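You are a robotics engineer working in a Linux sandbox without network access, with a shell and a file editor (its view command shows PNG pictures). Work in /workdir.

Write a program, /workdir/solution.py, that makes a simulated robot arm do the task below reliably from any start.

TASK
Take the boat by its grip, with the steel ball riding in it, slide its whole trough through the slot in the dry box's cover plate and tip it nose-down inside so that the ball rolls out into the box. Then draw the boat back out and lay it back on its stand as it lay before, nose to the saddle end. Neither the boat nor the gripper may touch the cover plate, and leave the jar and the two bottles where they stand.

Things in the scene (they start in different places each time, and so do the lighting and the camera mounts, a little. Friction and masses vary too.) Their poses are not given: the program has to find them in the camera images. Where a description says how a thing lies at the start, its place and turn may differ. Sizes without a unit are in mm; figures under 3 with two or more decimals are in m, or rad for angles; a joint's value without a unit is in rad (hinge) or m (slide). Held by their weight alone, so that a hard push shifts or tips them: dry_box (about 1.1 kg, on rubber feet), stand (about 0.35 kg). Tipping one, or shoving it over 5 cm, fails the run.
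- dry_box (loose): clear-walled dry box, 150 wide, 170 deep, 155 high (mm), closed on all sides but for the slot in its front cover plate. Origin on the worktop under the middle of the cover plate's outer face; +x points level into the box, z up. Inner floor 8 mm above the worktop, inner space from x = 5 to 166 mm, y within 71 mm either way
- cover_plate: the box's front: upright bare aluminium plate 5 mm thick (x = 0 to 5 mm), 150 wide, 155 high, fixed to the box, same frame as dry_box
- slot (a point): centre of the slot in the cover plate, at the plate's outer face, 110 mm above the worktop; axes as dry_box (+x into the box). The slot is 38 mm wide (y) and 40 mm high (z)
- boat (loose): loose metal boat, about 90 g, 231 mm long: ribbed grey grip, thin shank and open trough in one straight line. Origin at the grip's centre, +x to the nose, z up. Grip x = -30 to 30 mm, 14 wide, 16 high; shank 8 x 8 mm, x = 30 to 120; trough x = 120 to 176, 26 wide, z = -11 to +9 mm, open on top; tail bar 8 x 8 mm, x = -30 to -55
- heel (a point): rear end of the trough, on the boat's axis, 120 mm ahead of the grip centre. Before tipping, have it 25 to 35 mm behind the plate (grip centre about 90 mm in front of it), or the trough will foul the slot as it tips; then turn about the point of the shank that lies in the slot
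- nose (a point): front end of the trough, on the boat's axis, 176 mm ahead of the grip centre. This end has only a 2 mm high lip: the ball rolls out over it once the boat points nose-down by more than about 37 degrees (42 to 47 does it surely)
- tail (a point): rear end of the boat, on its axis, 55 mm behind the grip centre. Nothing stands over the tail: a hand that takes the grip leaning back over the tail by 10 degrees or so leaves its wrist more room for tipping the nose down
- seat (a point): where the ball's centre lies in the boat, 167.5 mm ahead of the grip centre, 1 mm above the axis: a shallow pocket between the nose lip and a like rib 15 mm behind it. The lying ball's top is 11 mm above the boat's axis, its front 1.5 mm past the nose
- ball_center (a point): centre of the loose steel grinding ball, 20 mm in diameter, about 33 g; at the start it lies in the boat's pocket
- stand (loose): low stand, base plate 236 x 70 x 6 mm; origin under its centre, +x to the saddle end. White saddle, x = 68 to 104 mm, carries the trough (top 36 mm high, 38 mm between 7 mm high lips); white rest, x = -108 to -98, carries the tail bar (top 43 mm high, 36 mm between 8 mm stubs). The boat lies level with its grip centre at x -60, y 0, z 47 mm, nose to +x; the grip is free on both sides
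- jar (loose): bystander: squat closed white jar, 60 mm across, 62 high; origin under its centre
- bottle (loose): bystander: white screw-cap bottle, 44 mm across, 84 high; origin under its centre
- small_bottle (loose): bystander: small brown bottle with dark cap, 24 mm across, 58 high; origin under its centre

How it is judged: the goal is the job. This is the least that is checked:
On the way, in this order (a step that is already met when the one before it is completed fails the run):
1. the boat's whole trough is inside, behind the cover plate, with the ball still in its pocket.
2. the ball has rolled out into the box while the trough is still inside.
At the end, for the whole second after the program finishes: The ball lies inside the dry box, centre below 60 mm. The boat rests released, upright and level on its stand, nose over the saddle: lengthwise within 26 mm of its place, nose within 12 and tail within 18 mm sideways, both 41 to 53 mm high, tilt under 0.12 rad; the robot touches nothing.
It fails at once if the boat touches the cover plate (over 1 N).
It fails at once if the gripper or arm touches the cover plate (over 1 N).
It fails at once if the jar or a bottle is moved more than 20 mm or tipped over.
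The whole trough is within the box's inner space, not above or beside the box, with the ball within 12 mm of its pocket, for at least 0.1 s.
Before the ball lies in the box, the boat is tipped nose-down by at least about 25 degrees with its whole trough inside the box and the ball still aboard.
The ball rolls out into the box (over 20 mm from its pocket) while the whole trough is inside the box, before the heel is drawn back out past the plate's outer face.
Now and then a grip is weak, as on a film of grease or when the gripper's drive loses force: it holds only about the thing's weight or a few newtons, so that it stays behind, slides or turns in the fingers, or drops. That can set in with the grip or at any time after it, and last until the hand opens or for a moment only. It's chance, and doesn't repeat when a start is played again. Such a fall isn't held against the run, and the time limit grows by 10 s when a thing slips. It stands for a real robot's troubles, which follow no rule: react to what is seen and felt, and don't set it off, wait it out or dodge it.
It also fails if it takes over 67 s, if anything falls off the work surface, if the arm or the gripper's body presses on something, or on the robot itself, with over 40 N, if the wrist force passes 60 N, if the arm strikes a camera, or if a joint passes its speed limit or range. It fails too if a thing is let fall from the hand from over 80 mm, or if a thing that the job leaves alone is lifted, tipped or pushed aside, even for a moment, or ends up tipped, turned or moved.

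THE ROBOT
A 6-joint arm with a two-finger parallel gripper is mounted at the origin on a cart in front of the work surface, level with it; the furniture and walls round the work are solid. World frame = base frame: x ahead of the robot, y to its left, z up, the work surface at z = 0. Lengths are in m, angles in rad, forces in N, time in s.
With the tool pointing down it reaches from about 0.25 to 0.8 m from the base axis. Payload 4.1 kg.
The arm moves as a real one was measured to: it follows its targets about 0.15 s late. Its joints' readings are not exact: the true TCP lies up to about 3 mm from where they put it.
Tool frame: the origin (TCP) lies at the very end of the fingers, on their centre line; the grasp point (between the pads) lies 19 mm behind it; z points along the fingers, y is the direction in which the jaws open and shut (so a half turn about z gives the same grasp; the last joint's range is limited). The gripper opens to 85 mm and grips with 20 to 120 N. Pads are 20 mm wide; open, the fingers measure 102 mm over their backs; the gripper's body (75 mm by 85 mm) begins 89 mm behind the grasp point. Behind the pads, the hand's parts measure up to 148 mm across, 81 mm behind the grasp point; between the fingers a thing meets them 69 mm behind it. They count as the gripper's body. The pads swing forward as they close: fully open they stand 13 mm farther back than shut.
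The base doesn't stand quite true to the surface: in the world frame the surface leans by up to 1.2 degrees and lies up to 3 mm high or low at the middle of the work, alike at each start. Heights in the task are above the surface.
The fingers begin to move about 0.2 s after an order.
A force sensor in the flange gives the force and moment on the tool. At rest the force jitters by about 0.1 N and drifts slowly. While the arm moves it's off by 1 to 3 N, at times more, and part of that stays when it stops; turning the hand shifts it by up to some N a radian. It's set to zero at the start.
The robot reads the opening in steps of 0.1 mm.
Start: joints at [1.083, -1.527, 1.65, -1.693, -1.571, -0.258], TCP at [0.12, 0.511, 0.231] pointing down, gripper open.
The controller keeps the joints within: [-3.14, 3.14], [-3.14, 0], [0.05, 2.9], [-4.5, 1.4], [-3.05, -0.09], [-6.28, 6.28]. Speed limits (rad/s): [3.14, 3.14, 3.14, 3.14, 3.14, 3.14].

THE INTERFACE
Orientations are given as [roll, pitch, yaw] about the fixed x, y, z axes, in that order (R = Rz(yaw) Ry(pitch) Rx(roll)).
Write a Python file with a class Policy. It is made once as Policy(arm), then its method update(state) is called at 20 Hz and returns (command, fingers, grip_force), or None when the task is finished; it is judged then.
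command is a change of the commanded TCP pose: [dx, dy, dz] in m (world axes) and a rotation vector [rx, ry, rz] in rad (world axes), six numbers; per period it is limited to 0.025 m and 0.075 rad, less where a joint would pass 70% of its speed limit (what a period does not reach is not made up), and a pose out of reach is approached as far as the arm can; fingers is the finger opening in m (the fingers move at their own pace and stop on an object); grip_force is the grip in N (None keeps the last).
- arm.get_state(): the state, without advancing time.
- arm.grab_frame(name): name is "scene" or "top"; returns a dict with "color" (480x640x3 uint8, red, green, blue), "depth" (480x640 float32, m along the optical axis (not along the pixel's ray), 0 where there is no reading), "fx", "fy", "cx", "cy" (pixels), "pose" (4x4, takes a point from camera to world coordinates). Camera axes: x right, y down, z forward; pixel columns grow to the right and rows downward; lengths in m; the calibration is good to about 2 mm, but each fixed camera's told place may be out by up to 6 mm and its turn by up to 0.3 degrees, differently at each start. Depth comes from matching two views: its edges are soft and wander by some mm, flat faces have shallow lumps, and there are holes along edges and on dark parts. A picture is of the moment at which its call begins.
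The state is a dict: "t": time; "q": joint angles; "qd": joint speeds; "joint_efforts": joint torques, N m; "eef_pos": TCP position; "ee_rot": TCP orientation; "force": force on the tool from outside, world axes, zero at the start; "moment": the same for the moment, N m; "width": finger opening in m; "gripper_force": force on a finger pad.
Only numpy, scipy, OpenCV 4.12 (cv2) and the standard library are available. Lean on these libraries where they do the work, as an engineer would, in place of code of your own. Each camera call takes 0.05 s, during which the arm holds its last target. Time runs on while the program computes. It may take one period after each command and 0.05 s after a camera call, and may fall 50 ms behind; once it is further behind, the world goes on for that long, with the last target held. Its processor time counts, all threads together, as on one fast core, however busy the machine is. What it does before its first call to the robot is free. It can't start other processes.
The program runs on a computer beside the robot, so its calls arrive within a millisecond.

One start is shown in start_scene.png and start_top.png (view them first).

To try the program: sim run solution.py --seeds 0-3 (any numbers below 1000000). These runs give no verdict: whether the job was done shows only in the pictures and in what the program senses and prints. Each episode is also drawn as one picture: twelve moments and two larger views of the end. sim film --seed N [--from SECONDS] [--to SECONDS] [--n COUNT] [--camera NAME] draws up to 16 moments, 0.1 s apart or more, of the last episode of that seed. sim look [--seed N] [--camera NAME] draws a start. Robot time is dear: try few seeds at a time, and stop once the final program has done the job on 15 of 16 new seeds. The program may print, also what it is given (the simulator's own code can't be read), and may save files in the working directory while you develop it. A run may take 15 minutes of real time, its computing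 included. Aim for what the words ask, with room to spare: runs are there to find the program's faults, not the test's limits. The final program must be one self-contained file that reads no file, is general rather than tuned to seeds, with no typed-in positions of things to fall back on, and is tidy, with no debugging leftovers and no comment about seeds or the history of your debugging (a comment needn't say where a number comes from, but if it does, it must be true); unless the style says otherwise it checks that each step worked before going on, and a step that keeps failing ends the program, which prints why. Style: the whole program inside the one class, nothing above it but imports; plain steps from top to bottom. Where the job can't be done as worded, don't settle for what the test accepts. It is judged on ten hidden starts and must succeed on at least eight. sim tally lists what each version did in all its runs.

View /workdir/start_scene.png

View /workdir/start_top.png

```bash
cd /workdir; ls -la; sim --help; sim run --help; sim look --help; sim film --help; nproc; python3 -c "import numpy, scipy, cv2; print(numpy.__version__, scipy.__version__, cv2.__version__)"; python3 -c "import matplotlib"
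```

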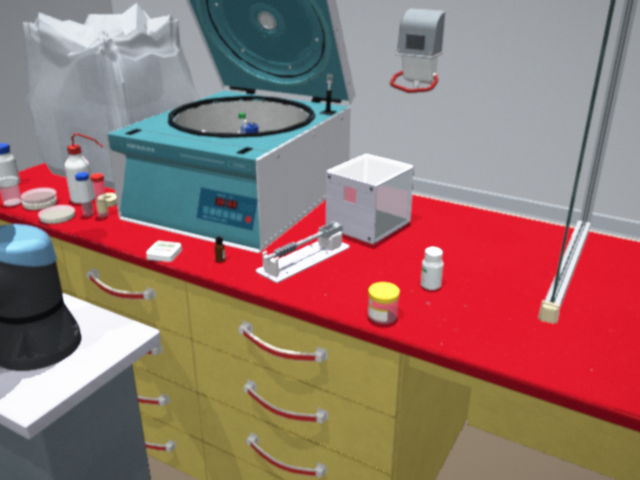

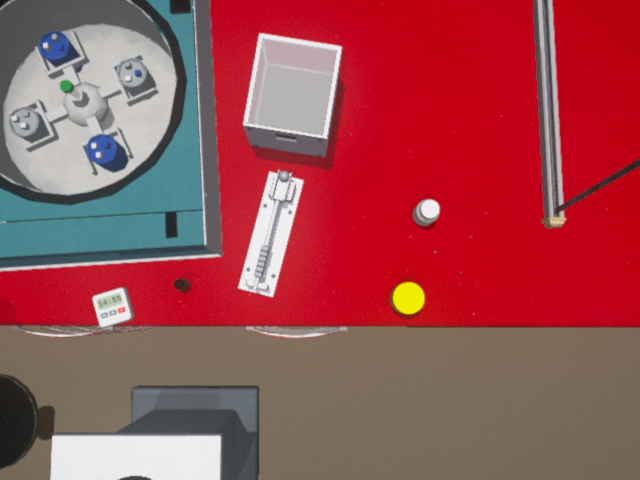

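```text
total 848
drwxr-xr-x  3 agent agent   4096 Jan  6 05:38 .
drwxr-xr-x 23 root  root    4096 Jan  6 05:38 ..
drwxr-xr-x  2 agent agent   4096 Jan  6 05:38 pics
-rw-r--r--  1 agent agent 391391 Jan  1  1970 start_scene.png
-rw-r--r--  1 agent agent 461657 Jan  1  1970 start_top.png
usage: sim [-h] {run,look,film,tally} ...

positional arguments:
  {run,look,film,tally}

options:
  -h, --help            show this help message and exit
usage: sim run [-h] [--seeds SEEDS] [--film] program

positional arguments:
  program

options:
  -h, --help     show this help message and exit
  --seeds SEEDS
  --film
usage: sim look [-h] [--seed SEED] [--camera CAMERA]

options:
  -h, --help       show this help message and exit
  --seed SEED
  --camera CAMERA
usage: sim film [-h] [--seed SEED] [--from START] [--to STOP] [--n N]
                [--camera CAMERA]

options:
  -h, --help       show this help message and exit
  --seed SEED
  --from START
  --to STOP
  --n N
  --camera CAMERA
4
2.3.5 1.16.1 4.12.0
Traceback (most recent call last):
  File "<string>", line 1, in <module>
    import matplotlib
ModuleNotFoundError: No module named 'matplotlib'
```

```bash
cd /workdir; mkdir -p data; cat > cap.py <<'E'
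import numpy as np, pickle, os, glob
class Policy:
    def __init__(s, arm):
        s.arm=arm
    def update(s, st):
        fr={n:[s.arm.grab_frame(n) for i in range(4)] for n in ("top","scene")}
        k=len(glob.glob('/workdir/data/cap*.pkl'))
        q=fr['top'][0]['pose'][:3,3]
        pickle.dump((st,fr),open('/workdir/data/cap%.5f.pkl'%q[0],'wb'))
        print(st, q)
        for n in fr: print(n,{k:v for k,v in fr[n][0].items() if k not in('color','depth')})
        return None
E
sim run cap.py --seeds 0-7; ls -lt data pics
```

```text
seed 0: ran (1.7 s)
  peaks (forces smoothed over 0.04 s; joint_speed as a share of its limit): {'wrist_N': 0.02, 'joint_speed': 0.0}
  printed:
    {'t': 0.0, 'q': array([ 1.082892, -1.527108,  1.649616, -1.6932  , -1.5708  , -0.25812 ]), 'qd': array([ 0.00016264, -0.00026688, -0.00113511, -0.00051436, -0.00129975,
           -0.00017882]), 'joint_efforts': array([-1.79083902e-01, -2.46082899e+01, -2.29720887e+01, -2.56929679e+00,
           -9.65106669e-03,  1.71178774e-02]), 'eef_pos': array([0.1195831 , 0.51117974, 0.23115494]), 'ee_rot': array([-3.14156957e+00,  1.01808248e-04,  1.34101200e+00]), 'force': array([0., 0., 0.]), 'moment': array([-4.26964389e-05, -6.00752536e-04,  3.63401457e-04]), 'gripper_force': 0.0, 'width': 0.085412} [ 0.42250321 -0.31334898  1.40087788]
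    top {'fx': 721.5090105254983, 'fy': 721.5090105254983, 'cx': 322.71526777975896, 'cy': 239.10850945497245, 'pose': array([[ 0.00269738, -0.9967653 ,  0.08032223,  0.42250321],
           [-0.99998409, -0.00308661, -0.00472203, -0.31334898],
           [ 0.00495468, -0.08030821, -0.99675777,  1.40087788],
           [ 0.        ,  0.        ,  0.        ,  1.        ]])}
    scene {'fx': 628.1091569314709, 'fy': 628.1091569314709, 'cx': 322.60898271342376, 'cy': 237.92772062812872, 'pose': array([[ 0.47363932, -0.40293637,  0.78313988, -0.5404211 ],
           [-0.8802062 , -0.18623094,  0.43652616, -0.93371022],
           [-0.03004739, -0.89608053, -0.44287339,  0.67826388],
           [ 0.        ,  0.        ,  0.        ,  1.        ]])}
seed 1: ran (1.7 s)
  peaks (forces smoothed over 0.04 s; joint_speed as a share of its limit): {'wrist_N': 0.02, 'joint_speed': 0.0}
  printed:
    {'t': 0.0, 'q': array([ 1.082904, -1.527096,  1.649604, -1.693212, -1.5708  , -0.258096]), 'qd': array([-0.00054112,  0.00022923, -0.00098501, -0.00013316,  0.00065861,
            0.00070917]), 'joint_efforts': array([ -0.1697851 , -24.66451973, -22.95086556,  -2.5629287 ,
             0.03773357,   0.0398974 ]), 'eef_pos': array([0.11958109, 0.51118894, 0.23115592]), 'ee_rot': array([-3.14157264e+00,  9.02062690e-05,  1.34100000e+00]), 'force': array([0., 0., 0.]), 'moment': array([0.00696306, 0.00464177, 0.00262376]), 'gripper_force': 0.0, 'width': 0.085412} [ 0.4222485  -0.32405426  1.39643097]
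    top {'fx': 721.5090105254983, 'fy': 721.5090105254983, 'cx': 322.71526777975896, 'cy': 239.10850945497245, 'pose': array([[-0.01923537, -0.99825892,  0.05575955,  0.4222485 ],
           [-0.99977652,  0.0187155 , -0.00983068, -0.32405426],
           [ 0.00877   , -0.05593619, -0.99839583,  1.39643097],
           [ 0.        ,  0.        ,  0.        ,  1.        ]])}
    scene {'fx': 628.1091569314709, 'fy': 628.1091569314709, 'cx': 322.60898271342376, 'cy': 237.92772062812872, 'pose': array([[ 0.48496419, -0.38691259,  0.78428845, -0.5242321 ],
           [-0.87452145, -0.20974901,  0.43728434, -0.91531689],
           [-0.00468709, -0.89794432, -0.44008412,  0.68076044],
           [ 0.        ,  0.        ,  0.        ,  1.        ]])}
seed 2: ran (1.7 s)
  peaks (forces smoothed over 0.04 s; joint_speed as a share of its limit): {'wrist_N': 0.02, 'joint_speed': 0.0}
  printed:
    {'t': 0.0, 'q': array([ 1.082916, -1.527096,  1.649604, -1.6932  , -1.570812, -0.258084]), 'qd': array([-0.00066804, -0.00040618,  0.00053122,  0.00027639,  0.00016548,
           -0.00092714]), 'joint_efforts': array([-1.78929858e-01, -2.47023180e+01, -2.29737644e+01, -2.57015163e+00,
           -5.76015247e-03, -3.09226951e-02]), 'eef_pos': array([0.11957649, 0.51118537, 0.23115472]), 'ee_rot': array([-3.14158118e+00,  1.04871820e-04,  1.34100000e+00]), 'force': array([0., 0., 0.]), 'moment': array([-0.00010689,  0.00101158,  0.00076283]), 'gripper_force': 0.0, 'width': 0.085412} [ 0.40872086 -0.33148368  1.42541896]
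    top {'fx': 721.5090105254983, 'fy': 721.5090105254983, 'cx': 322.71526777975896, 'cy': 239.10850945497245, 'pose': array([[-2.93935982e-02, -9.96565578e-01,  7.74148864e-02,
             4.08720857e-01],
           [-9.99566175e-01,  2.94497571e-02, -4.16357809e-04,
            -3.31483680e-01],
           [-1.86492174e-03, -7.73935402e-02, -9.96998878e-01,
             1.42541896e+00],
           [ 0.00000000e+00,  0.00000000e+00,  0.00000000e+00,
             1.00000000e+00]])}
    scene {'fx': 628.1091569314709, 'fy': 628.1091569314709, 'cx': 322.60898271342376, 'cy': 237.92772062812872, 'pose': array([[ 0.48566314, -0.38925443,  0.78269554, -0.54502641],
           [-0.87414454, -0.21792594,  0.43402719, -0.93398188],
           [ 0.00162266, -0.89498004, -0.44610323,  0.6868891 ],
           [ 0.        ,  0.        ,  0.        ,  1.        ]])}
seed 3: ran (1.7 s)
  peaks (forces smoothed over 0.04 s; joint_speed as a share of its limit): {'wrist_N': 0.02, 'joint_speed': 0.0}
  printed:
    {'t': 0.0, 'q': array([ 1.082904, -1.527096,  1.649592, -1.6932  , -1.570776, -0.258096]), 'qd': array([-8.35635381e-04,  5.58310573e-04, -4.57928915e-06,  4.78970176e-04,
           -6.52221296e-04, -6.88146957e-04]), 'joint_efforts': array([-2.14819457e-01, -2.47658229e+01, -2.29834248e+01, -2.52204386e+00,
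            1.44747229e-02, -6.18369398e-03]), 'eef_pos': array([0.11957482, 0.51119292, 0.23116058]), 'ee_rot': array([-3.14154943e+00,  8.40805070e-05,  1.34100000e+00]), 'force': array([0., 0., 0.]), 'moment': array([-0.00548163,  0.00085857,  0.00417879]), 'gripper_force': 0.0, 'width': 0.085412} [ 0.42393559 -0.33192669  1.42023175]
    top {'fx': 721.5090105254983, 'fy': 721.5090105254983, 'cx': 322.71526777975896, 'cy': 239.10850945497245, 'pose': array([[-1.25092712e-02, -9.97905511e-01,  6.34673863e-02,
             4.23935588e-01],
           [-9.99921754e-01,  1.24884288e-02, -7.25105272e-04,
            -3.31926692e-01],
           [-6.90213859e-05, -6.34714908e-02, -9.97983650e-01,
             1.42023175e+00],
           [ 0.00000000e+00,  0.00000000e+00,  0.00000000e+00,
             1.00000000e+00]])}
    scene {'fx': 628.1091569314709, 'fy': 628.1091569314709, 'cx': 322.60898271342376, 'cy': 237.92772062812872, 'pose': array([[ 0.5079091 , -0.36925446,  0.77825413, -0.53544425],
           [-0.86108121, -0.24262329,  0.44684794, -0.92229189],
           [ 0.02382198, -0.89709815, -0.44118865,  0.69104839],
           [ 0.        ,  0.        ,  0.        ,  1.        ]])}
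seed 4: ran (1.7 s)
  peaks (forces smoothed over 0.04 s; joint_speed as a share of its limit): {'wrist_N': 0.02, 'joint_speed': 0.0}
  printed:
    {'t': 0.0, 'q': array([ 1.082904, -1.527096,  1.649604, -1.693188, -1.570788, -0.258096]), 'qd': array([-4.57496947e-04,  2.90816009e-04, -4.05425810e-04, -5.45074065e-04,
           -9.20894158e-04,  6.32665147e-05]), 'joint_efforts': array([-1.86408071e-01, -2.47355887e+01, -2.29836169e+01, -2.55314683e+00,
           -4.41087730e-02, -2.34995810e-02]), 'eef_pos': array([0.11957435, 0.51118414, 0.23115352]), 'ee_rot': array([-3.14155491e+00,  1.10348453e-04,  1.34100000e+00]), 'force': array([0., 0., 0.]), 'moment': array([ 0.0009724 , -0.00181871,  0.00851067]), 'gripper_force': 0.0, 'width': 0.085412} [ 0.42441497 -0.32585874  1.39301954]
    top {'fx': 721.5090105254983, 'fy': 721.5090105254983, 'cx': 322.71526777975896, 'cy': 239.10850945497245, 'pose': array([[-0.03282386, -0.99606244,  0.0823542 ,  0.42441497],
           [-0.99941838,  0.03194852, -0.01192477, -0.32585874],
           [ 0.00924672, -0.08269772, -0.99653178,  1.39301954],
           [ 0.        ,  0.        ,  0.        ,  1.        ]])}
    scene {'fx': 628.1091569314709, 'fy': 628.1091569314709, 'cx': 322.60898271342376, 'cy': 237.92772062812872, 'pose': array([[ 0.48083567, -0.40319849,  0.77860647, -0.52887691],
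           [-0.87680138, -0.22520799,  0.42485373, -0.91144466],
           [ 0.00404801, -0.88696806, -0.46181303,  0.70243546],
           [ 0.        ,  0.        ,  0.        ,  1.        ]])}
seed 5: ran (1.7 s)
  peaks (forces smoothed over 0.04 s; joint_speed as a share of its limit): {'wrist_N': 0.02, 'joint_speed': 0.0}
  printed:
    {'t': 0.0, 'q': array([ 1.082904, -1.527108,  1.649604, -1.693212, -1.570788, -0.25812 ]), 'qd': array([-6.97294086e-05,  1.12388550e-03, -6.12111805e-04, -9.99138847e-04,
           -1.37517359e-04, -1.94818417e-04]), 'joint_efforts': array([-1.82166566e-01, -2.48141798e+01, -2.30265667e+01, -2.53338281e+00,
           -5.56176945e-02,  1.99291967e-02]), 'eef_pos': array([0.11957744, 0.51118995, 0.23116201]), 'ee_rot': array([-3.14156410e+00,  7.55401702e-05,  1.34102400e+00]), 'force': array([0., 0., 0.]), 'moment': array([-0.00819059, -0.00288072, -0.00069877]), 'gripper_force': 0.0, 'width': 0.085412} [ 0.39904262 -0.32557523  1.42320348]
    top {'fx': 721.5090105254983, 'fy': 721.5090105254983, 'cx': 322.71526777975896, 'cy': 239.10850945497245, 'pose': array([[-0.01981153, -0.99589524,  0.08831858,  0.39904262],
           [-0.99978868,  0.019249  , -0.00721655, -0.32557523],
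           [ 0.00548689, -0.08844288, -0.99606614,  1.42320348],
           [ 0.        ,  0.        ,  0.        ,  1.        ]])}
    scene {'fx': 628.1091569314709, 'fy': 628.1091569314709, 'cx': 322.60898271342376, 'cy': 237.92772062812872, 'pose': array([[ 0.47400634, -0.37941833,  0.79458147, -0.53351005],
           [-0.88043461, -0.19155833,  0.43375143, -0.90604651],
           [-0.01236455, -0.90517796, -0.42485289,  0.67939202],
           [ 0.        ,  0.        ,  0.        ,  1.        ]])}
seed 6: ran (1.7 s)
  peaks (forces smoothed over 0.04 s; joint_speed as a share of its limit): {'wrist_N': 0.02, 'joint_speed': 0.0}
  printed:
    {'t': 0.0, 'q': array([ 1.082892, -1.527108,  1.649604, -1.6932  , -1.570812, -0.258084]), 'qd': array([-8.96435923e-04,  9.27257744e-04, -4.09793672e-05, -6.25429813e-04,
           -7.77212308e-04,  1.39191251e-04]), 'joint_efforts': array([-1.99742060e-01, -2.47401146e+01, -2.29766015e+01, -2.51296235e+00,
            3.52781224e-02,  1.91400951e-02]), 'eef_pos': array([0.11958838, 0.51118178, 0.23116081]), 'ee_rot': array([-3.14158424e+00,  9.32692508e-05,  1.34097600e+00]), 'force': array([0., 0., 0.]), 'moment': array([ 0.00101307, -0.00548127,  0.00377954]), 'gripper_force': 0.0, 'width': 0.085412} [ 0.40682892 -0.34429591  1.42410928]
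    top {'fx': 721.5090105254983, 'fy': 721.5090105254983, 'cx': 322.71526777975896, 'cy': 239.10850945497245, 'pose': array([[ 2.38447176e-02, -9.96926916e-01,  7.46200639e-02,
             4.06828923e-01],
           [-9.99715582e-01, -2.38103034e-02,  1.35088837e-03,
            -3.44295912e-01],
           [ 4.29989390e-04, -7.46310521e-02, -9.97211122e-01,
             1.42410928e+00],
           [ 0.00000000e+00,  0.00000000e+00,  0.00000000e+00,
             1.00000000e+00]])}
    scene {'fx': 628.1091569314709, 'fy': 628.1091569314709, 'cx': 322.60898271342376, 'cy': 237.92772062812872, 'pose': array([[ 0.47488534, -0.40018704,  0.78379477, -0.52251994],
           [-0.87984617, -0.19683864,  0.43257978, -0.90575453],
           [-0.01883173, -0.89504462, -0.44557882,  0.70339792],
           [ 0.        ,  0.        ,  0.        ,  1.        ]])}
seed 7: ran (1.7 s)
  peaks (forces smoothed over 0.04 s; joint_speed as a share of its limit): {'wrist_N': 0.02, 'joint_speed': 0.0}
  printed:
    {'t': 0.0, 'q': array([ 1.082892, -1.527096,  1.649604, -1.693224, -1.570788, -0.258108]), 'qd': array([-7.52094169e-04,  8.82680431e-05, -6.21816721e-05,  8.48755554e-07,
            3.92695741e-04, -7.67088815e-04]), 'joint_efforts': array([ -0.18752151, -24.69176851, -23.0113576 ,  -2.4720682 ,
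            -0.03861694,  -0.05966788]), 'eef_pos': array([0.11958569, 0.51119251, 0.23115712]), 'ee_rot': array([-3.14156410e+00,  7.55405128e-05,  1.34100000e+00]), 'force': array([0., 0., 0.]), 'moment': array([ 0.00645927, -0.00225143, -0.00596387]), 'gripper_force': 0.0, 'width': 0.085412} [ 0.42354562 -0.31513949  1.39311374]
    top {'fx': 721.5090105254983, 'fy': 721.5090105254983, 'cx': 322.71526777975896, 'cy': 239.10850945497245, 'pose': array([[-0.01558679, -0.99793496,  0.06231266,  0.42354562],
           [-0.99943909,  0.01370223, -0.03055739, -0.31513949],
           [ 0.02964047, -0.062754  , -0.99758878,  1.39311374],
           [ 0.        ,  0.        ,  0.        ,  1.        ]])}
    scene {'fx': 628.1091569314709, 'fy': 628.1091569314709, 'cx': 322.60898271342376, 'cy': 237.92772062812872, 'pose': array([[ 0.46478492, -0.37823318,  0.80057144, -0.55437233],
           [-0.88530707, -0.18385016,  0.42711884, -0.92705172],
           [-0.01436533, -0.90726996, -0.4203033 ,  0.67529226],
           [ 0.        ,  0.        ,  0.        ,  1.        ]])}
8 run
data:
total 134432
-rw-r--r-- 1 agent agent 17206479 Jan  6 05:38 cap0.42355.pkl
-rw-r--r-- 1 agent agent 17206479 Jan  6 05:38 cap0.40683.pkl
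-rw-r--r-- 1 agent agent 17206479 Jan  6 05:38 cap0.39904.pkl
-rw-r--r-- 1 agent agent 17206479 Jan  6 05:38 cap0.42441.pkl
-rw-r--r-- 1 agent agent 17206479 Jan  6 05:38 cap0.42250.pkl
-rw-r--r-- 1 agent agent 17206479 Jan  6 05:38 cap0.42394.pkl
-rw-r--r-- 1 agent agent 17206479 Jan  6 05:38 cap0.40872.pkl
-rw-r--r-- 1 agent agent 17206479 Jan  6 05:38 cap0.42225.pkl

pics:
total 0
```

```bash
cd /workdir; cd data; i=0; for n in 0.42250 0.42225 0.40872 0.42394 0.42441 0.39904 0.40683 0.42355; do mv cap$n.pkl s$i.pkl; i=$((i+1)); done; cd ..
cat > v1.py <<'E'
import pickle,cv2,numpy as np
T=[];S=[]
for i in range(8):
    st,fr=pickle.load(open(f'data/s{i}.pkl','rb'))
    T.append(fr['top'][0]['color'][:360,140:560,::-1]);S.append(fr['scene'][0]['color'][100:380,180:600,::-1])
cv2.imwrite('a.png',np.vstack([np.hstack(T[:4]),np.hstack(T[4:]),np.hstack(S[:4]),np.hstack(S[4:])]))
E
python3 v1.py
```

View /workdir/a.png

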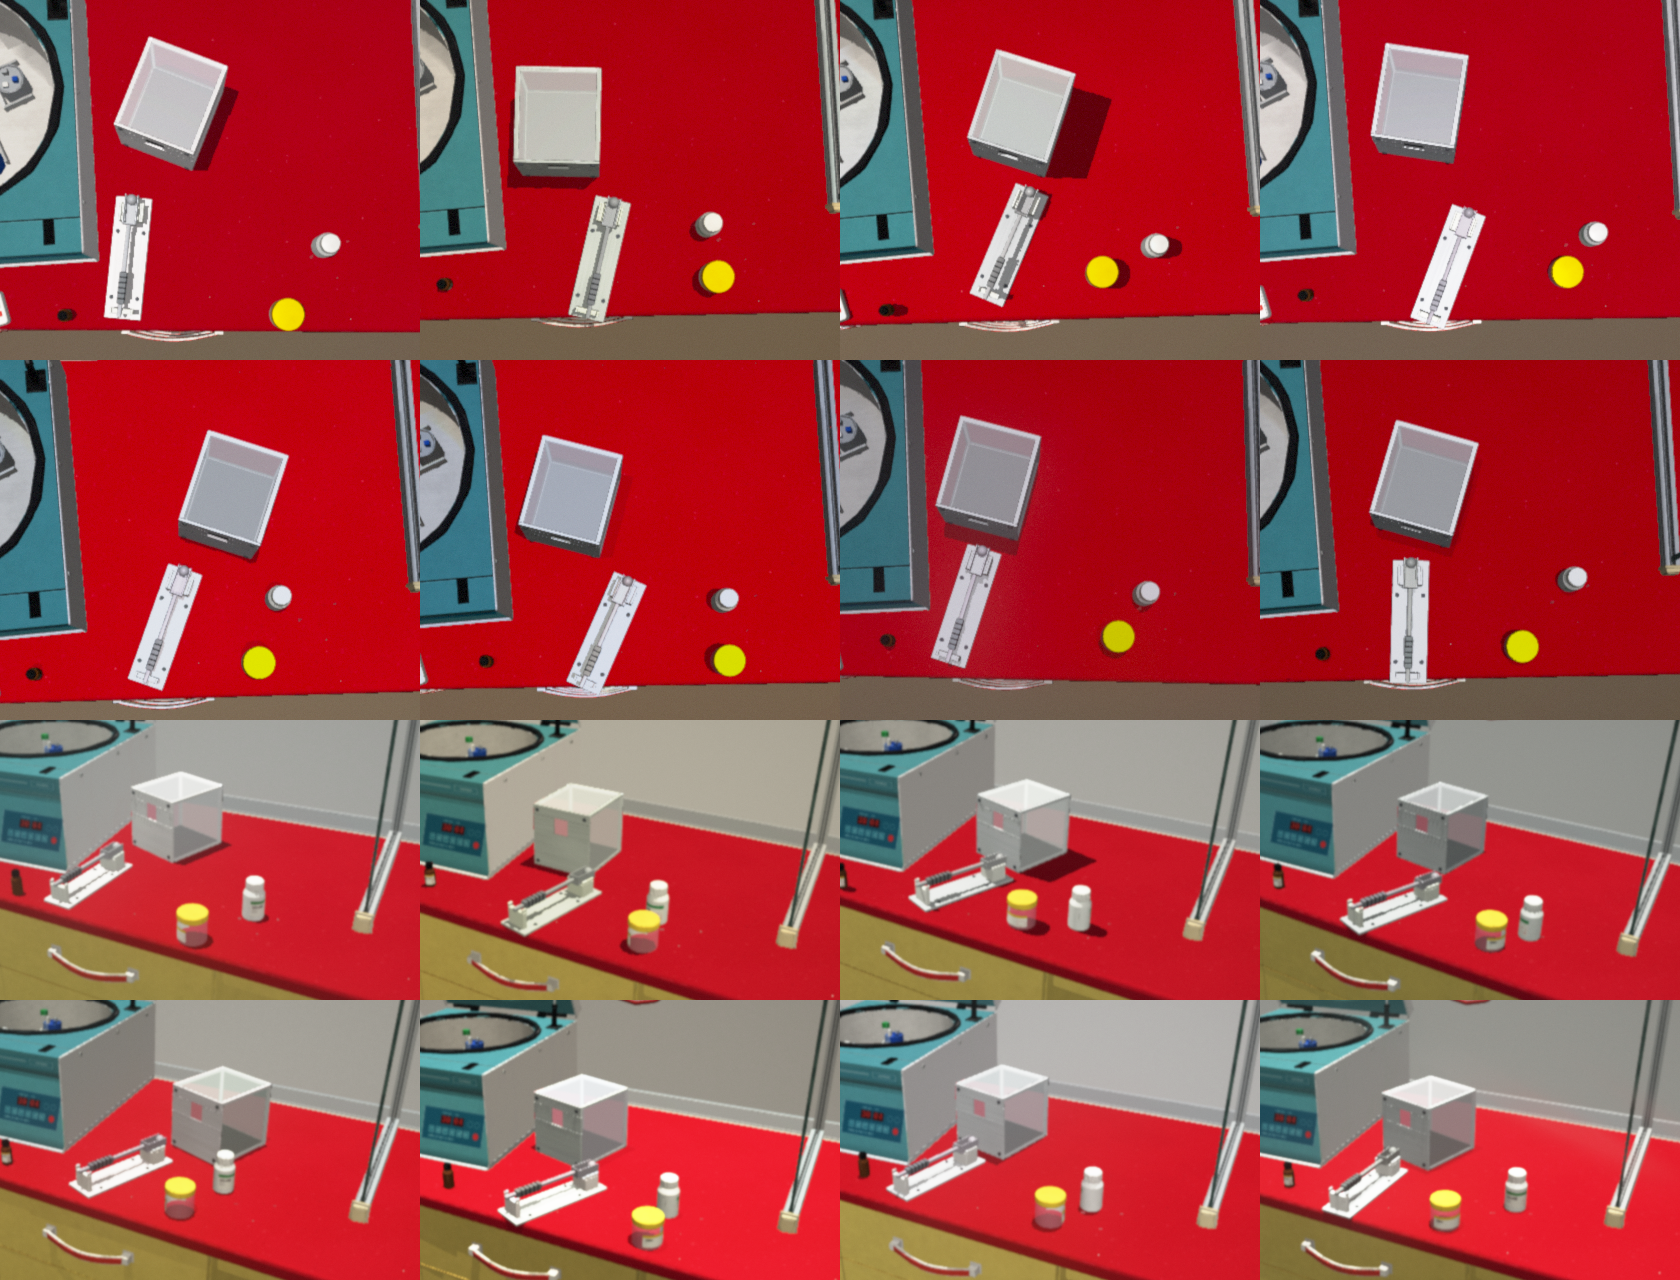

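```bash
cd /workdir; cat > v2.py <<'E'
import pickle,cv2,numpy as np,sys
def cloud(f,d=None):
    d=f['depth'] if d is None else d
    v,u=np.mgrid[:480,:640]
    P=np.stack([(u-f['cx'])/f['fx']*d,(v-f['cy'])/f['fy']*d,d],-1)
    return P@f['pose'][:3,:3].T+f['pose'][:3,3]
if __name__=='__main__':
  i=int(sys.argv[1])
  st,fr=pickle.load(open(f'data/s{i}.pkl','rb'))
  rows=[]
  for n,sl in (('top',np.s_[25:335,230:400]),('scene',np.s_[140:320,210:430])):
    f=fr[n][0];P=cloud(f)
    z=cv2.applyColorMap(np.clip((P[...,2]+.01)/.18*255,0,255).astype(np.uint8),cv2.COLORMAP_TURBO);z[f['depth']==0]=0
    c=np.mean([g['color'] for g in fr[n]],0).astype(np.uint8)
    im=np.hstack([c[sl][...,::-1],z[sl]])
    cv2.imwrite(n+'.png',cv2.resize(im,None,fx=4,fy=4,interpolation=cv2.INTER_CUBIC))
    D=np.array([g['depth'] for g in fr[n]]);ok=(D>0).all(0)
    print(n,'temporal sd',np.median(D.std(0)[ok]), np.array([g['color'] for g in fr[n]]).std(0).mean())
E
python3 v2.py 0
```

View /workdir/top.png

View /workdir/scene.png

```text
top temporal sd 0.003069404 1.4859548460684258
scene temporal sd 0.0031903284 0.7156774913719328
```

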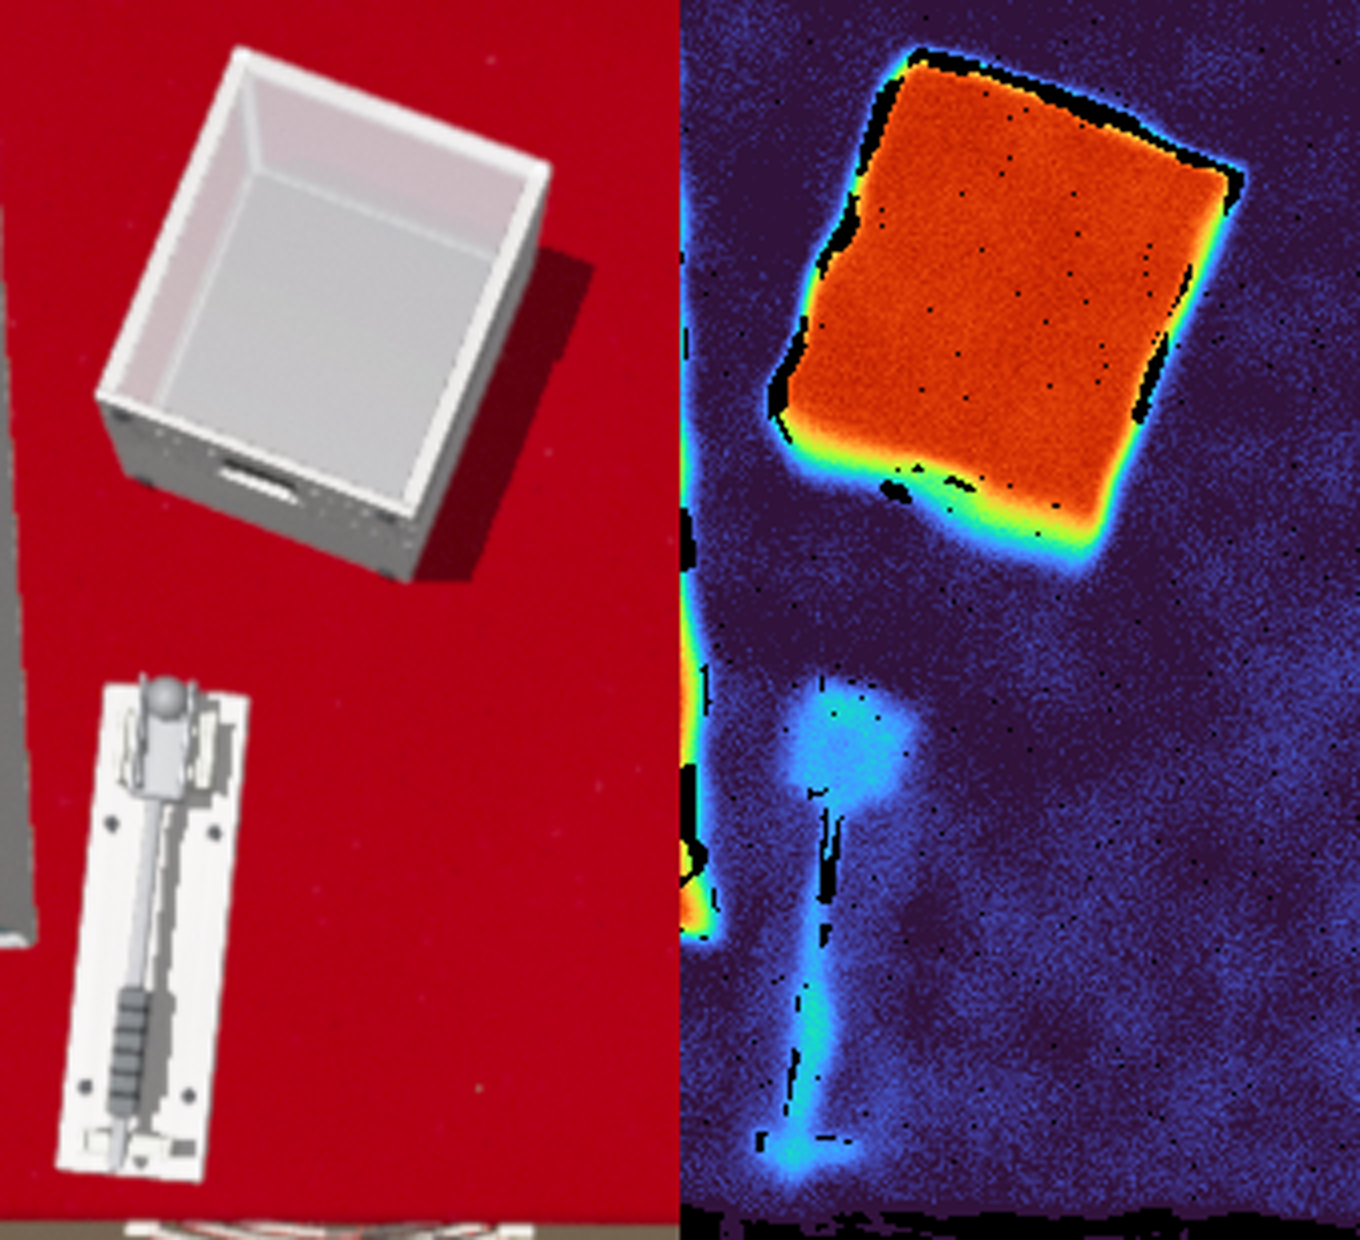

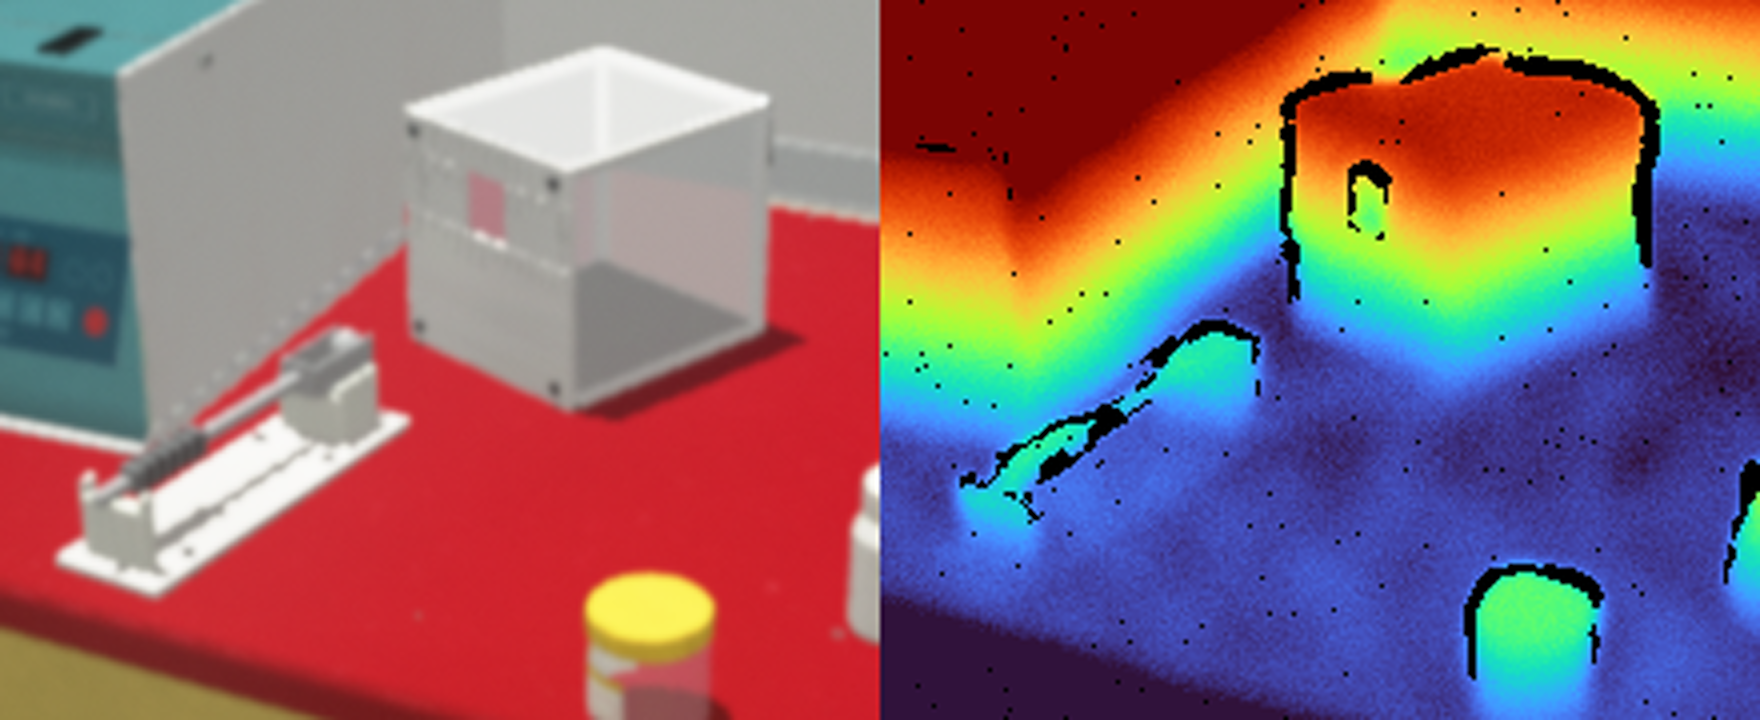

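```bash
cd /workdir; cat > v3.py <<'E'
import pickle,cv2,numpy as np
from v2 import cloud
for i in range(8):
  st,fr=pickle.load(open(f'data/s{i}.pkl','rb'))
  out=[]
  for n in ('top','scene'):
    D=np.array([g['depth'] for g in fr[n]]);d=np.where((D>0).all(0),D.mean(0),0)
    f=fr[n][0];P=cloud(f,d);c=f['color'].astype(float)
    m=(c[...,0]>2*c[...,1])&(d>0)&(abs(P[...,2])<.03)&(P[...,0]>.35)&(P[...,0]<.95)&(P[...,1]>-.75)
    m=cv2.erode(m.astype(np.uint8),np.ones((7,7)))>0
    p=P[m];A=np.c_[p[:,0]-.55,p[:,1]+.35,np.ones(len(p))];k=np.ones(len(p),bool)
    for it in range(4):
        w=np.linalg.lstsq(A[k],p[k,2],rcond=None)[0];r=p[:,2]-A@w;k=abs(r)<2.5*r[k].std()
    out+=[np.degrees(w[0]),np.degrees(w[1]),w[2]*1e3,r[k].std()*1e3]
    if i==0:
        if n=='top':H=np.full((500,750),-1.)
        q=P[d>0];a=((1.1-q[:,0])/.002).astype(int);b=((.7-q[:,1])/.002).astype(int);k=(a>=0)&(a<500)&(b>=0)&(b<750)
        np.maximum.at(H,(a[k],b[k]),q[k,2])
  print(i,np.round(out,2))
H=cv2.dilate(H,np.ones((3,3)))
im=cv2.applyColorMap(np.clip(H/.5*255,0,255).astype(np.uint8),cv2.COLORMAP_TURBO);im[H<-.1]=0
for x in np.arange(.2,1.1,.1):cv2.putText(im,'%.1f'%x,(0,int((1.1-x)/.002)),0,.4,(255,255,255))
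for y in np.arange(-.7,.7,.1):cv2.putText(im,'|%.1f'%y,(int((.7-y)/.002),490),0,.4,(255,255,255))
cv2.imwrite('a.png',cv2.resize(im,None,fx=2,fy=2))
print([ (x,round(H[int((1.1-x)/.002),50:450].max(),3)) for x in (.3,.35,.4,.45,.5,.55,.6,.7)])
E
python3 v3.py
```

View /workdir/a.png

```text
0 [-0.47 -0.12 -7.12  2.16 -0.7   0.    0.32  2.19]
1 [-0.42  0.14 -5.18  2.07 -0.31  0.06  2.84  2.08]
2 [-0.3  -0.07  5.15  2.34 -0.15  0.12 -0.89  2.21]
3 [-0.51 -0.41  2.5   2.21 -0.25 -0.37 -3.12  2.17]
4 [ -0.56  -0.22 -11.94   2.12  -0.37  -0.17   1.22   1.99]
5 [-0.58 -0.21 -7.75  2.36 -0.35 -0.15 -2.47  2.21]
6 [-0.25 -0.27 -1.03  2.27 -0.23 -0.23  3.18  2.24]
7 [-0.15 -0.14  0.58  2.13 -0.49 -0.12 -2.8   1.9 ]
[(0.3, np.float64(-0.751)), (0.35, np.float64(0.01)), (0.4, np.float64(0.044)), (0.45, np.float64(0.11)), (0.5, np.float64(0.249)), (0.55, np.float64(0.253)), (0.6, np.float64(0.416)), (0.7, np.float64(0.451))]
```

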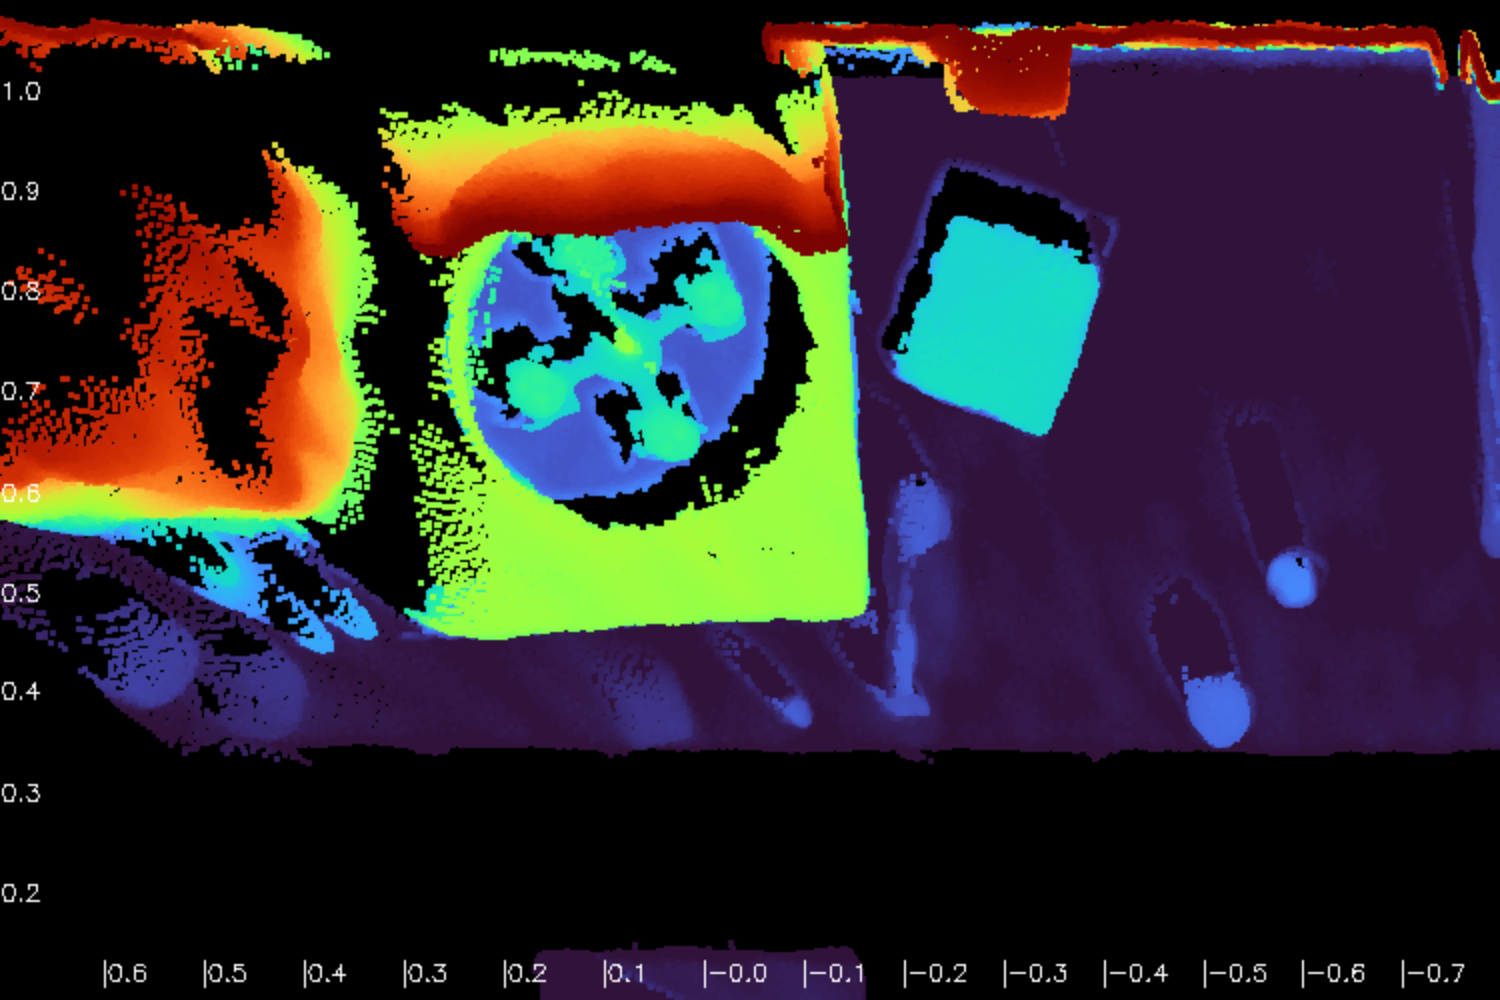

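```bash
cd /workdir; cat > per.py <<'E'
import numpy as np, cv2
from scipy import ndimage, optimize
from scipy.spatial.transform import Rotation as Rot
def merge(fs):
    f=dict(fs[0]);D=np.array([g['depth'] for g in fs]);n=(D>0).sum(0)
    f['depth']=D.sum(0)/np.maximum(n,1);f['color']=np.mean([g['color'] for g in fs],0).astype(np.float32);return f
def cloud(f):
    d=f['depth'];v,u=np.mgrid[:480,:640]
    P=np.stack([(u-f['cx'])/f['fx']*d,(v-f['cy'])/f['fy']*d,d],-1)
    P=P@f['pose'][:3,:3].T+f['pose'][:3,3];P[d==0]=np.nan;return P
def proj(f,P):
    c=(P-f['pose'][:3,3])@f['pose'][:3,:3]
    return c[...,:2]/c[...,2:]*[f['fx'],f['fy']]+[f['cx'],f['cy']]
def plane(f,P):
    c=f['color'];m=(c[...,0]>1.6*c[...,1])&(abs(P[...,2])<.03)
    m=ndimage.binary_erosion(m,iterations=3);p=P[m][::7];A=np.c_[p[:,:2],np.ones(len(p))]
    return optimize.least_squares(lambda w:A@w-p[:,2],np.zeros(3),loss='soft_l1',f_scale=.003).x
def pose(w,x,y,yaw):
    n=np.array([-w[0],-w[1],1]);n/=np.linalg.norm(n)
    b=np.cross(n,[np.cos(yaw),np.sin(yaw),0]);b/=np.linalg.norm(b)
    T=np.eye(4);T[:3,:3]=np.c_[np.cross(b,n),b,n];T[:3,3]=x,y,w@[x,y,1];return T
def ap(T,p):return np.asarray(p)@T[:3,:3].T+T[:3,3]
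def findrect(P,mask,size,tol):
    lab,n=ndimage.label(mask);best=None
    for i in np.flatnonzero(np.bincount(lab.ravel())>500):
        if i==0:continue
        p=P[lab==i][:,:2];p=p[np.isfinite(p[:,0])]
        (x,y),(a,b),ang=cv2.minAreaRect(p.astype(np.float32));ang=np.radians(ang)
        if a<b:a,b,ang=b,a,ang+np.pi/2
        e=max(abs(a-size[0]),abs(b-size[1]))
        if e<tol and(best is None or e<best[0]):best=(e,x,y,(ang+np.pi/2)%np.pi-np.pi/2,a,b)
    return best
def fitrect(f,w,g,x0,x1,hy,z):
    C=np.array([[x0,-hy,z],[x1,-hy,z],[x1,hy,z],[x0,hy,z]]);t=np.linspace(.06,.94,30)[:,None]
    pts=np.vstack([C[i]+(C[(i+1)%4]-C[i])*t for i in range(4)]);out=np.repeat([[0,-1,0],[1,0,0],[0,1,0],[-1,0,0]],30,0)
    img=f['color'][...,1];p=np.r_[g,0,0]
    for r in (6,3,2):
        T=pose(w,*p[:3]);uv=proj(f,ap(T,pts));nn=proj(f,ap(T,pts+.001*out))-uv;nn/=np.linalg.norm(nn,axis=1)[:,None]
        s=np.arange(-r,r+.01,.1);q=uv[:,None]+s[None,:,None]*nn[:,None]
        gr=-ndimage.gaussian_filter1d(ndimage.map_coordinates(img,[q[...,1],q[...,0]],order=1),5,axis=1,order=1,mode='nearest')
        e=uv+s[gr.argmax(1)][:,None]*nn
        res=lambda p:((proj(f,ap(pose(w,*p[:3]),pts+out*np.r_[p[3:],0]))-e)*nn).sum(1)
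        p=optimize.least_squares(res,p,loss='cauchy',f_scale=.4,x_scale=[1e-3,1e-3,1e-2,1e-3,1e-3]).x
    return p,np.mean(abs(res(p))<.6)
def survey(f):
    P=cloud(f);w=plane(f,P);h=P[...,2]-P[...,0]*w[0]-P[...,1]*w[1]-w[2];c=f['color']
    b=findrect(P,ndimage.binary_opening(abs(h-.155)<.02,iterations=2),(.17,.15),.025)
    m=(c[...,1]>.7*c[...,0])&(h>-.015)&(h<.07)
    m=ndimage.binary_opening(ndimage.binary_fill_holes(ndimage.binary_closing(m,iterations=2)),iterations=4)
    s=findrect(P,m,(.236,.07),.03)
    pb=fitrect(f,w,[b[1]-.085*np.cos(b[3]),b[2]-.085*np.sin(b[3]),b[3]],0,.17,.075,.155)
    ps=fitrect(f,w,s[1:4],-.118,.118,.035,.006)
    return w,b,s,pb,ps
if __name__=='__main__':
  import pickle;np.set_printoptions(suppress=True,precision=4,linewidth=160);ims=[];im2=[]
  for i in range(8):
    st,fr=pickle.load(open(f'data/s{i}.pkl','rb'));f=merge(fr['top'])
    w,b,s,pb,ps=survey(f);print(i,np.array(b),pb,'\n ',np.array(s),ps)
    S=pose(w,*ps[0][:3]);x,y=np.meshgrid(np.arange(-.13,.13,.0003),np.arange(.045,-.045,-.0003))
    uv=proj(f,ap(S,np.stack([x,y,0*x+.052],-1))).astype(np.float32)
    im=cv2.remap(f['color'],uv[...,0],uv[...,1],cv2.INTER_CUBIC)[...,::-1].clip(0,255).astype(np.uint8).copy()
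    for a,b_,hy in((-.03,.03,.007),(.12,.176,.013),(-.055,.12,.004)):
        for xx in (a,b_):
          for yy in(-hy,hy):cv2.circle(im,(int((xx-.06+.13)/.0003),int((.045-yy)/.0003)),2,(0,255,0),-1)
    ims.append(im)
  cv2.imwrite('a.png',np.hstack([np.vstack(ims[:4]),np.vstack(ims[4:])]))
E
python3 per.py
```

View /workdir/a.png

```text
0 [ 0.0075  0.7822 -0.2962 -0.3612  0.1775  0.1532] (array([ 0.7003, -0.2668, -0.3685,  0.0011,  0.0006]), np.float64(1.0)) 
  [ 0.0063  0.502  -0.2137 -0.0899  0.2423  0.0717] (array([ 0.4999, -0.2135, -0.0894,  0.0013,  0.0007]), np.float64(0.9083333333333333))
1 [ 0.0062  0.7118 -0.2618 -0.0636  0.1762  0.1489] (array([ 0.626 , -0.2576, -0.0384,  0.0006,  0.0004]), np.float64(1.0)) 
  [ 0.0005  0.4648 -0.3303 -0.2442  0.2364  0.0705] (array([ 0.4638, -0.3303, -0.2451,  0.0004,  0.0003]), np.float64(0.8666666666666667))
2 [ 0.0052  0.7486 -0.3353 -0.3378  0.1752  0.1474] (array([ 0.6663, -0.3078, -0.3407,  0.0004, -0.0001]), np.float64(1.0)) 
  [ 0.0011  0.5098 -0.3048 -0.4247  0.2359  0.0711] (array([ 0.5096, -0.3045, -0.4237,  0.0003,  0.0003]), np.float64(0.8833333333333333))
3 [ 0.0069  0.7632 -0.2923 -0.1523  0.1769  0.1482] (array([ 0.6771, -0.2813, -0.1659,  0.0004,  0.0002]), np.float64(1.0)) 
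  [ 0.0037  0.4606 -0.3419 -0.3699  0.2397  0.0711] (array([ 0.4609, -0.342 , -0.3694,  0.0003,  0.0004]), np.float64(0.8416666666666667))
4 [ 0.0085  0.7224 -0.4357 -0.3191  0.1785  0.149 ] (array([ 0.6419, -0.4084, -0.3465,  0.0009,  0.0007]), np.float64(1.0)) 
  [ 0.0046  0.4906 -0.3068 -0.3693  0.2406  0.0706] (array([ 0.4888, -0.3063, -0.3675,  0.0011,  0.0006]), np.float64(0.9))
5 [ 0.0041  0.7129 -0.2805 -0.287   0.1741  0.153 ] (array([ 0.6295, -0.2578, -0.2741,  0.0007,  0.0002]), np.float64(1.0)) 
  [ 0.0005  0.4595 -0.3414 -0.4304  0.2355  0.0705] (array([ 0.4596, -0.3417, -0.4303,  0.0004,  0.0005]), np.float64(0.9))
6 [ 0.006   0.7327 -0.2727 -0.2156  0.176   0.15  ] (array([ 0.6484, -0.2555, -0.2369,  0.0006,  0.0001]), np.float64(1.0)) 
  [ 0.0025  0.4997 -0.2307 -0.2826  0.2385  0.0709] (array([ 0.4984, -0.2306, -0.2831,  0.0006,  0.0002]), np.float64(0.8833333333333333))
7 [ 0.0071  0.7139 -0.3232 -0.2669  0.1771  0.1502] (array([ 0.6318, -0.2997, -0.2884,  0.0004,  0.0002]), np.float64(1.0)) 
  [ 0.0031  0.471  -0.2926 -0.038   0.2391  0.0706] (array([ 0.4681, -0.2925, -0.0377,  0.0016,  0.0002]), np.float64(0.8583333333333333))
```

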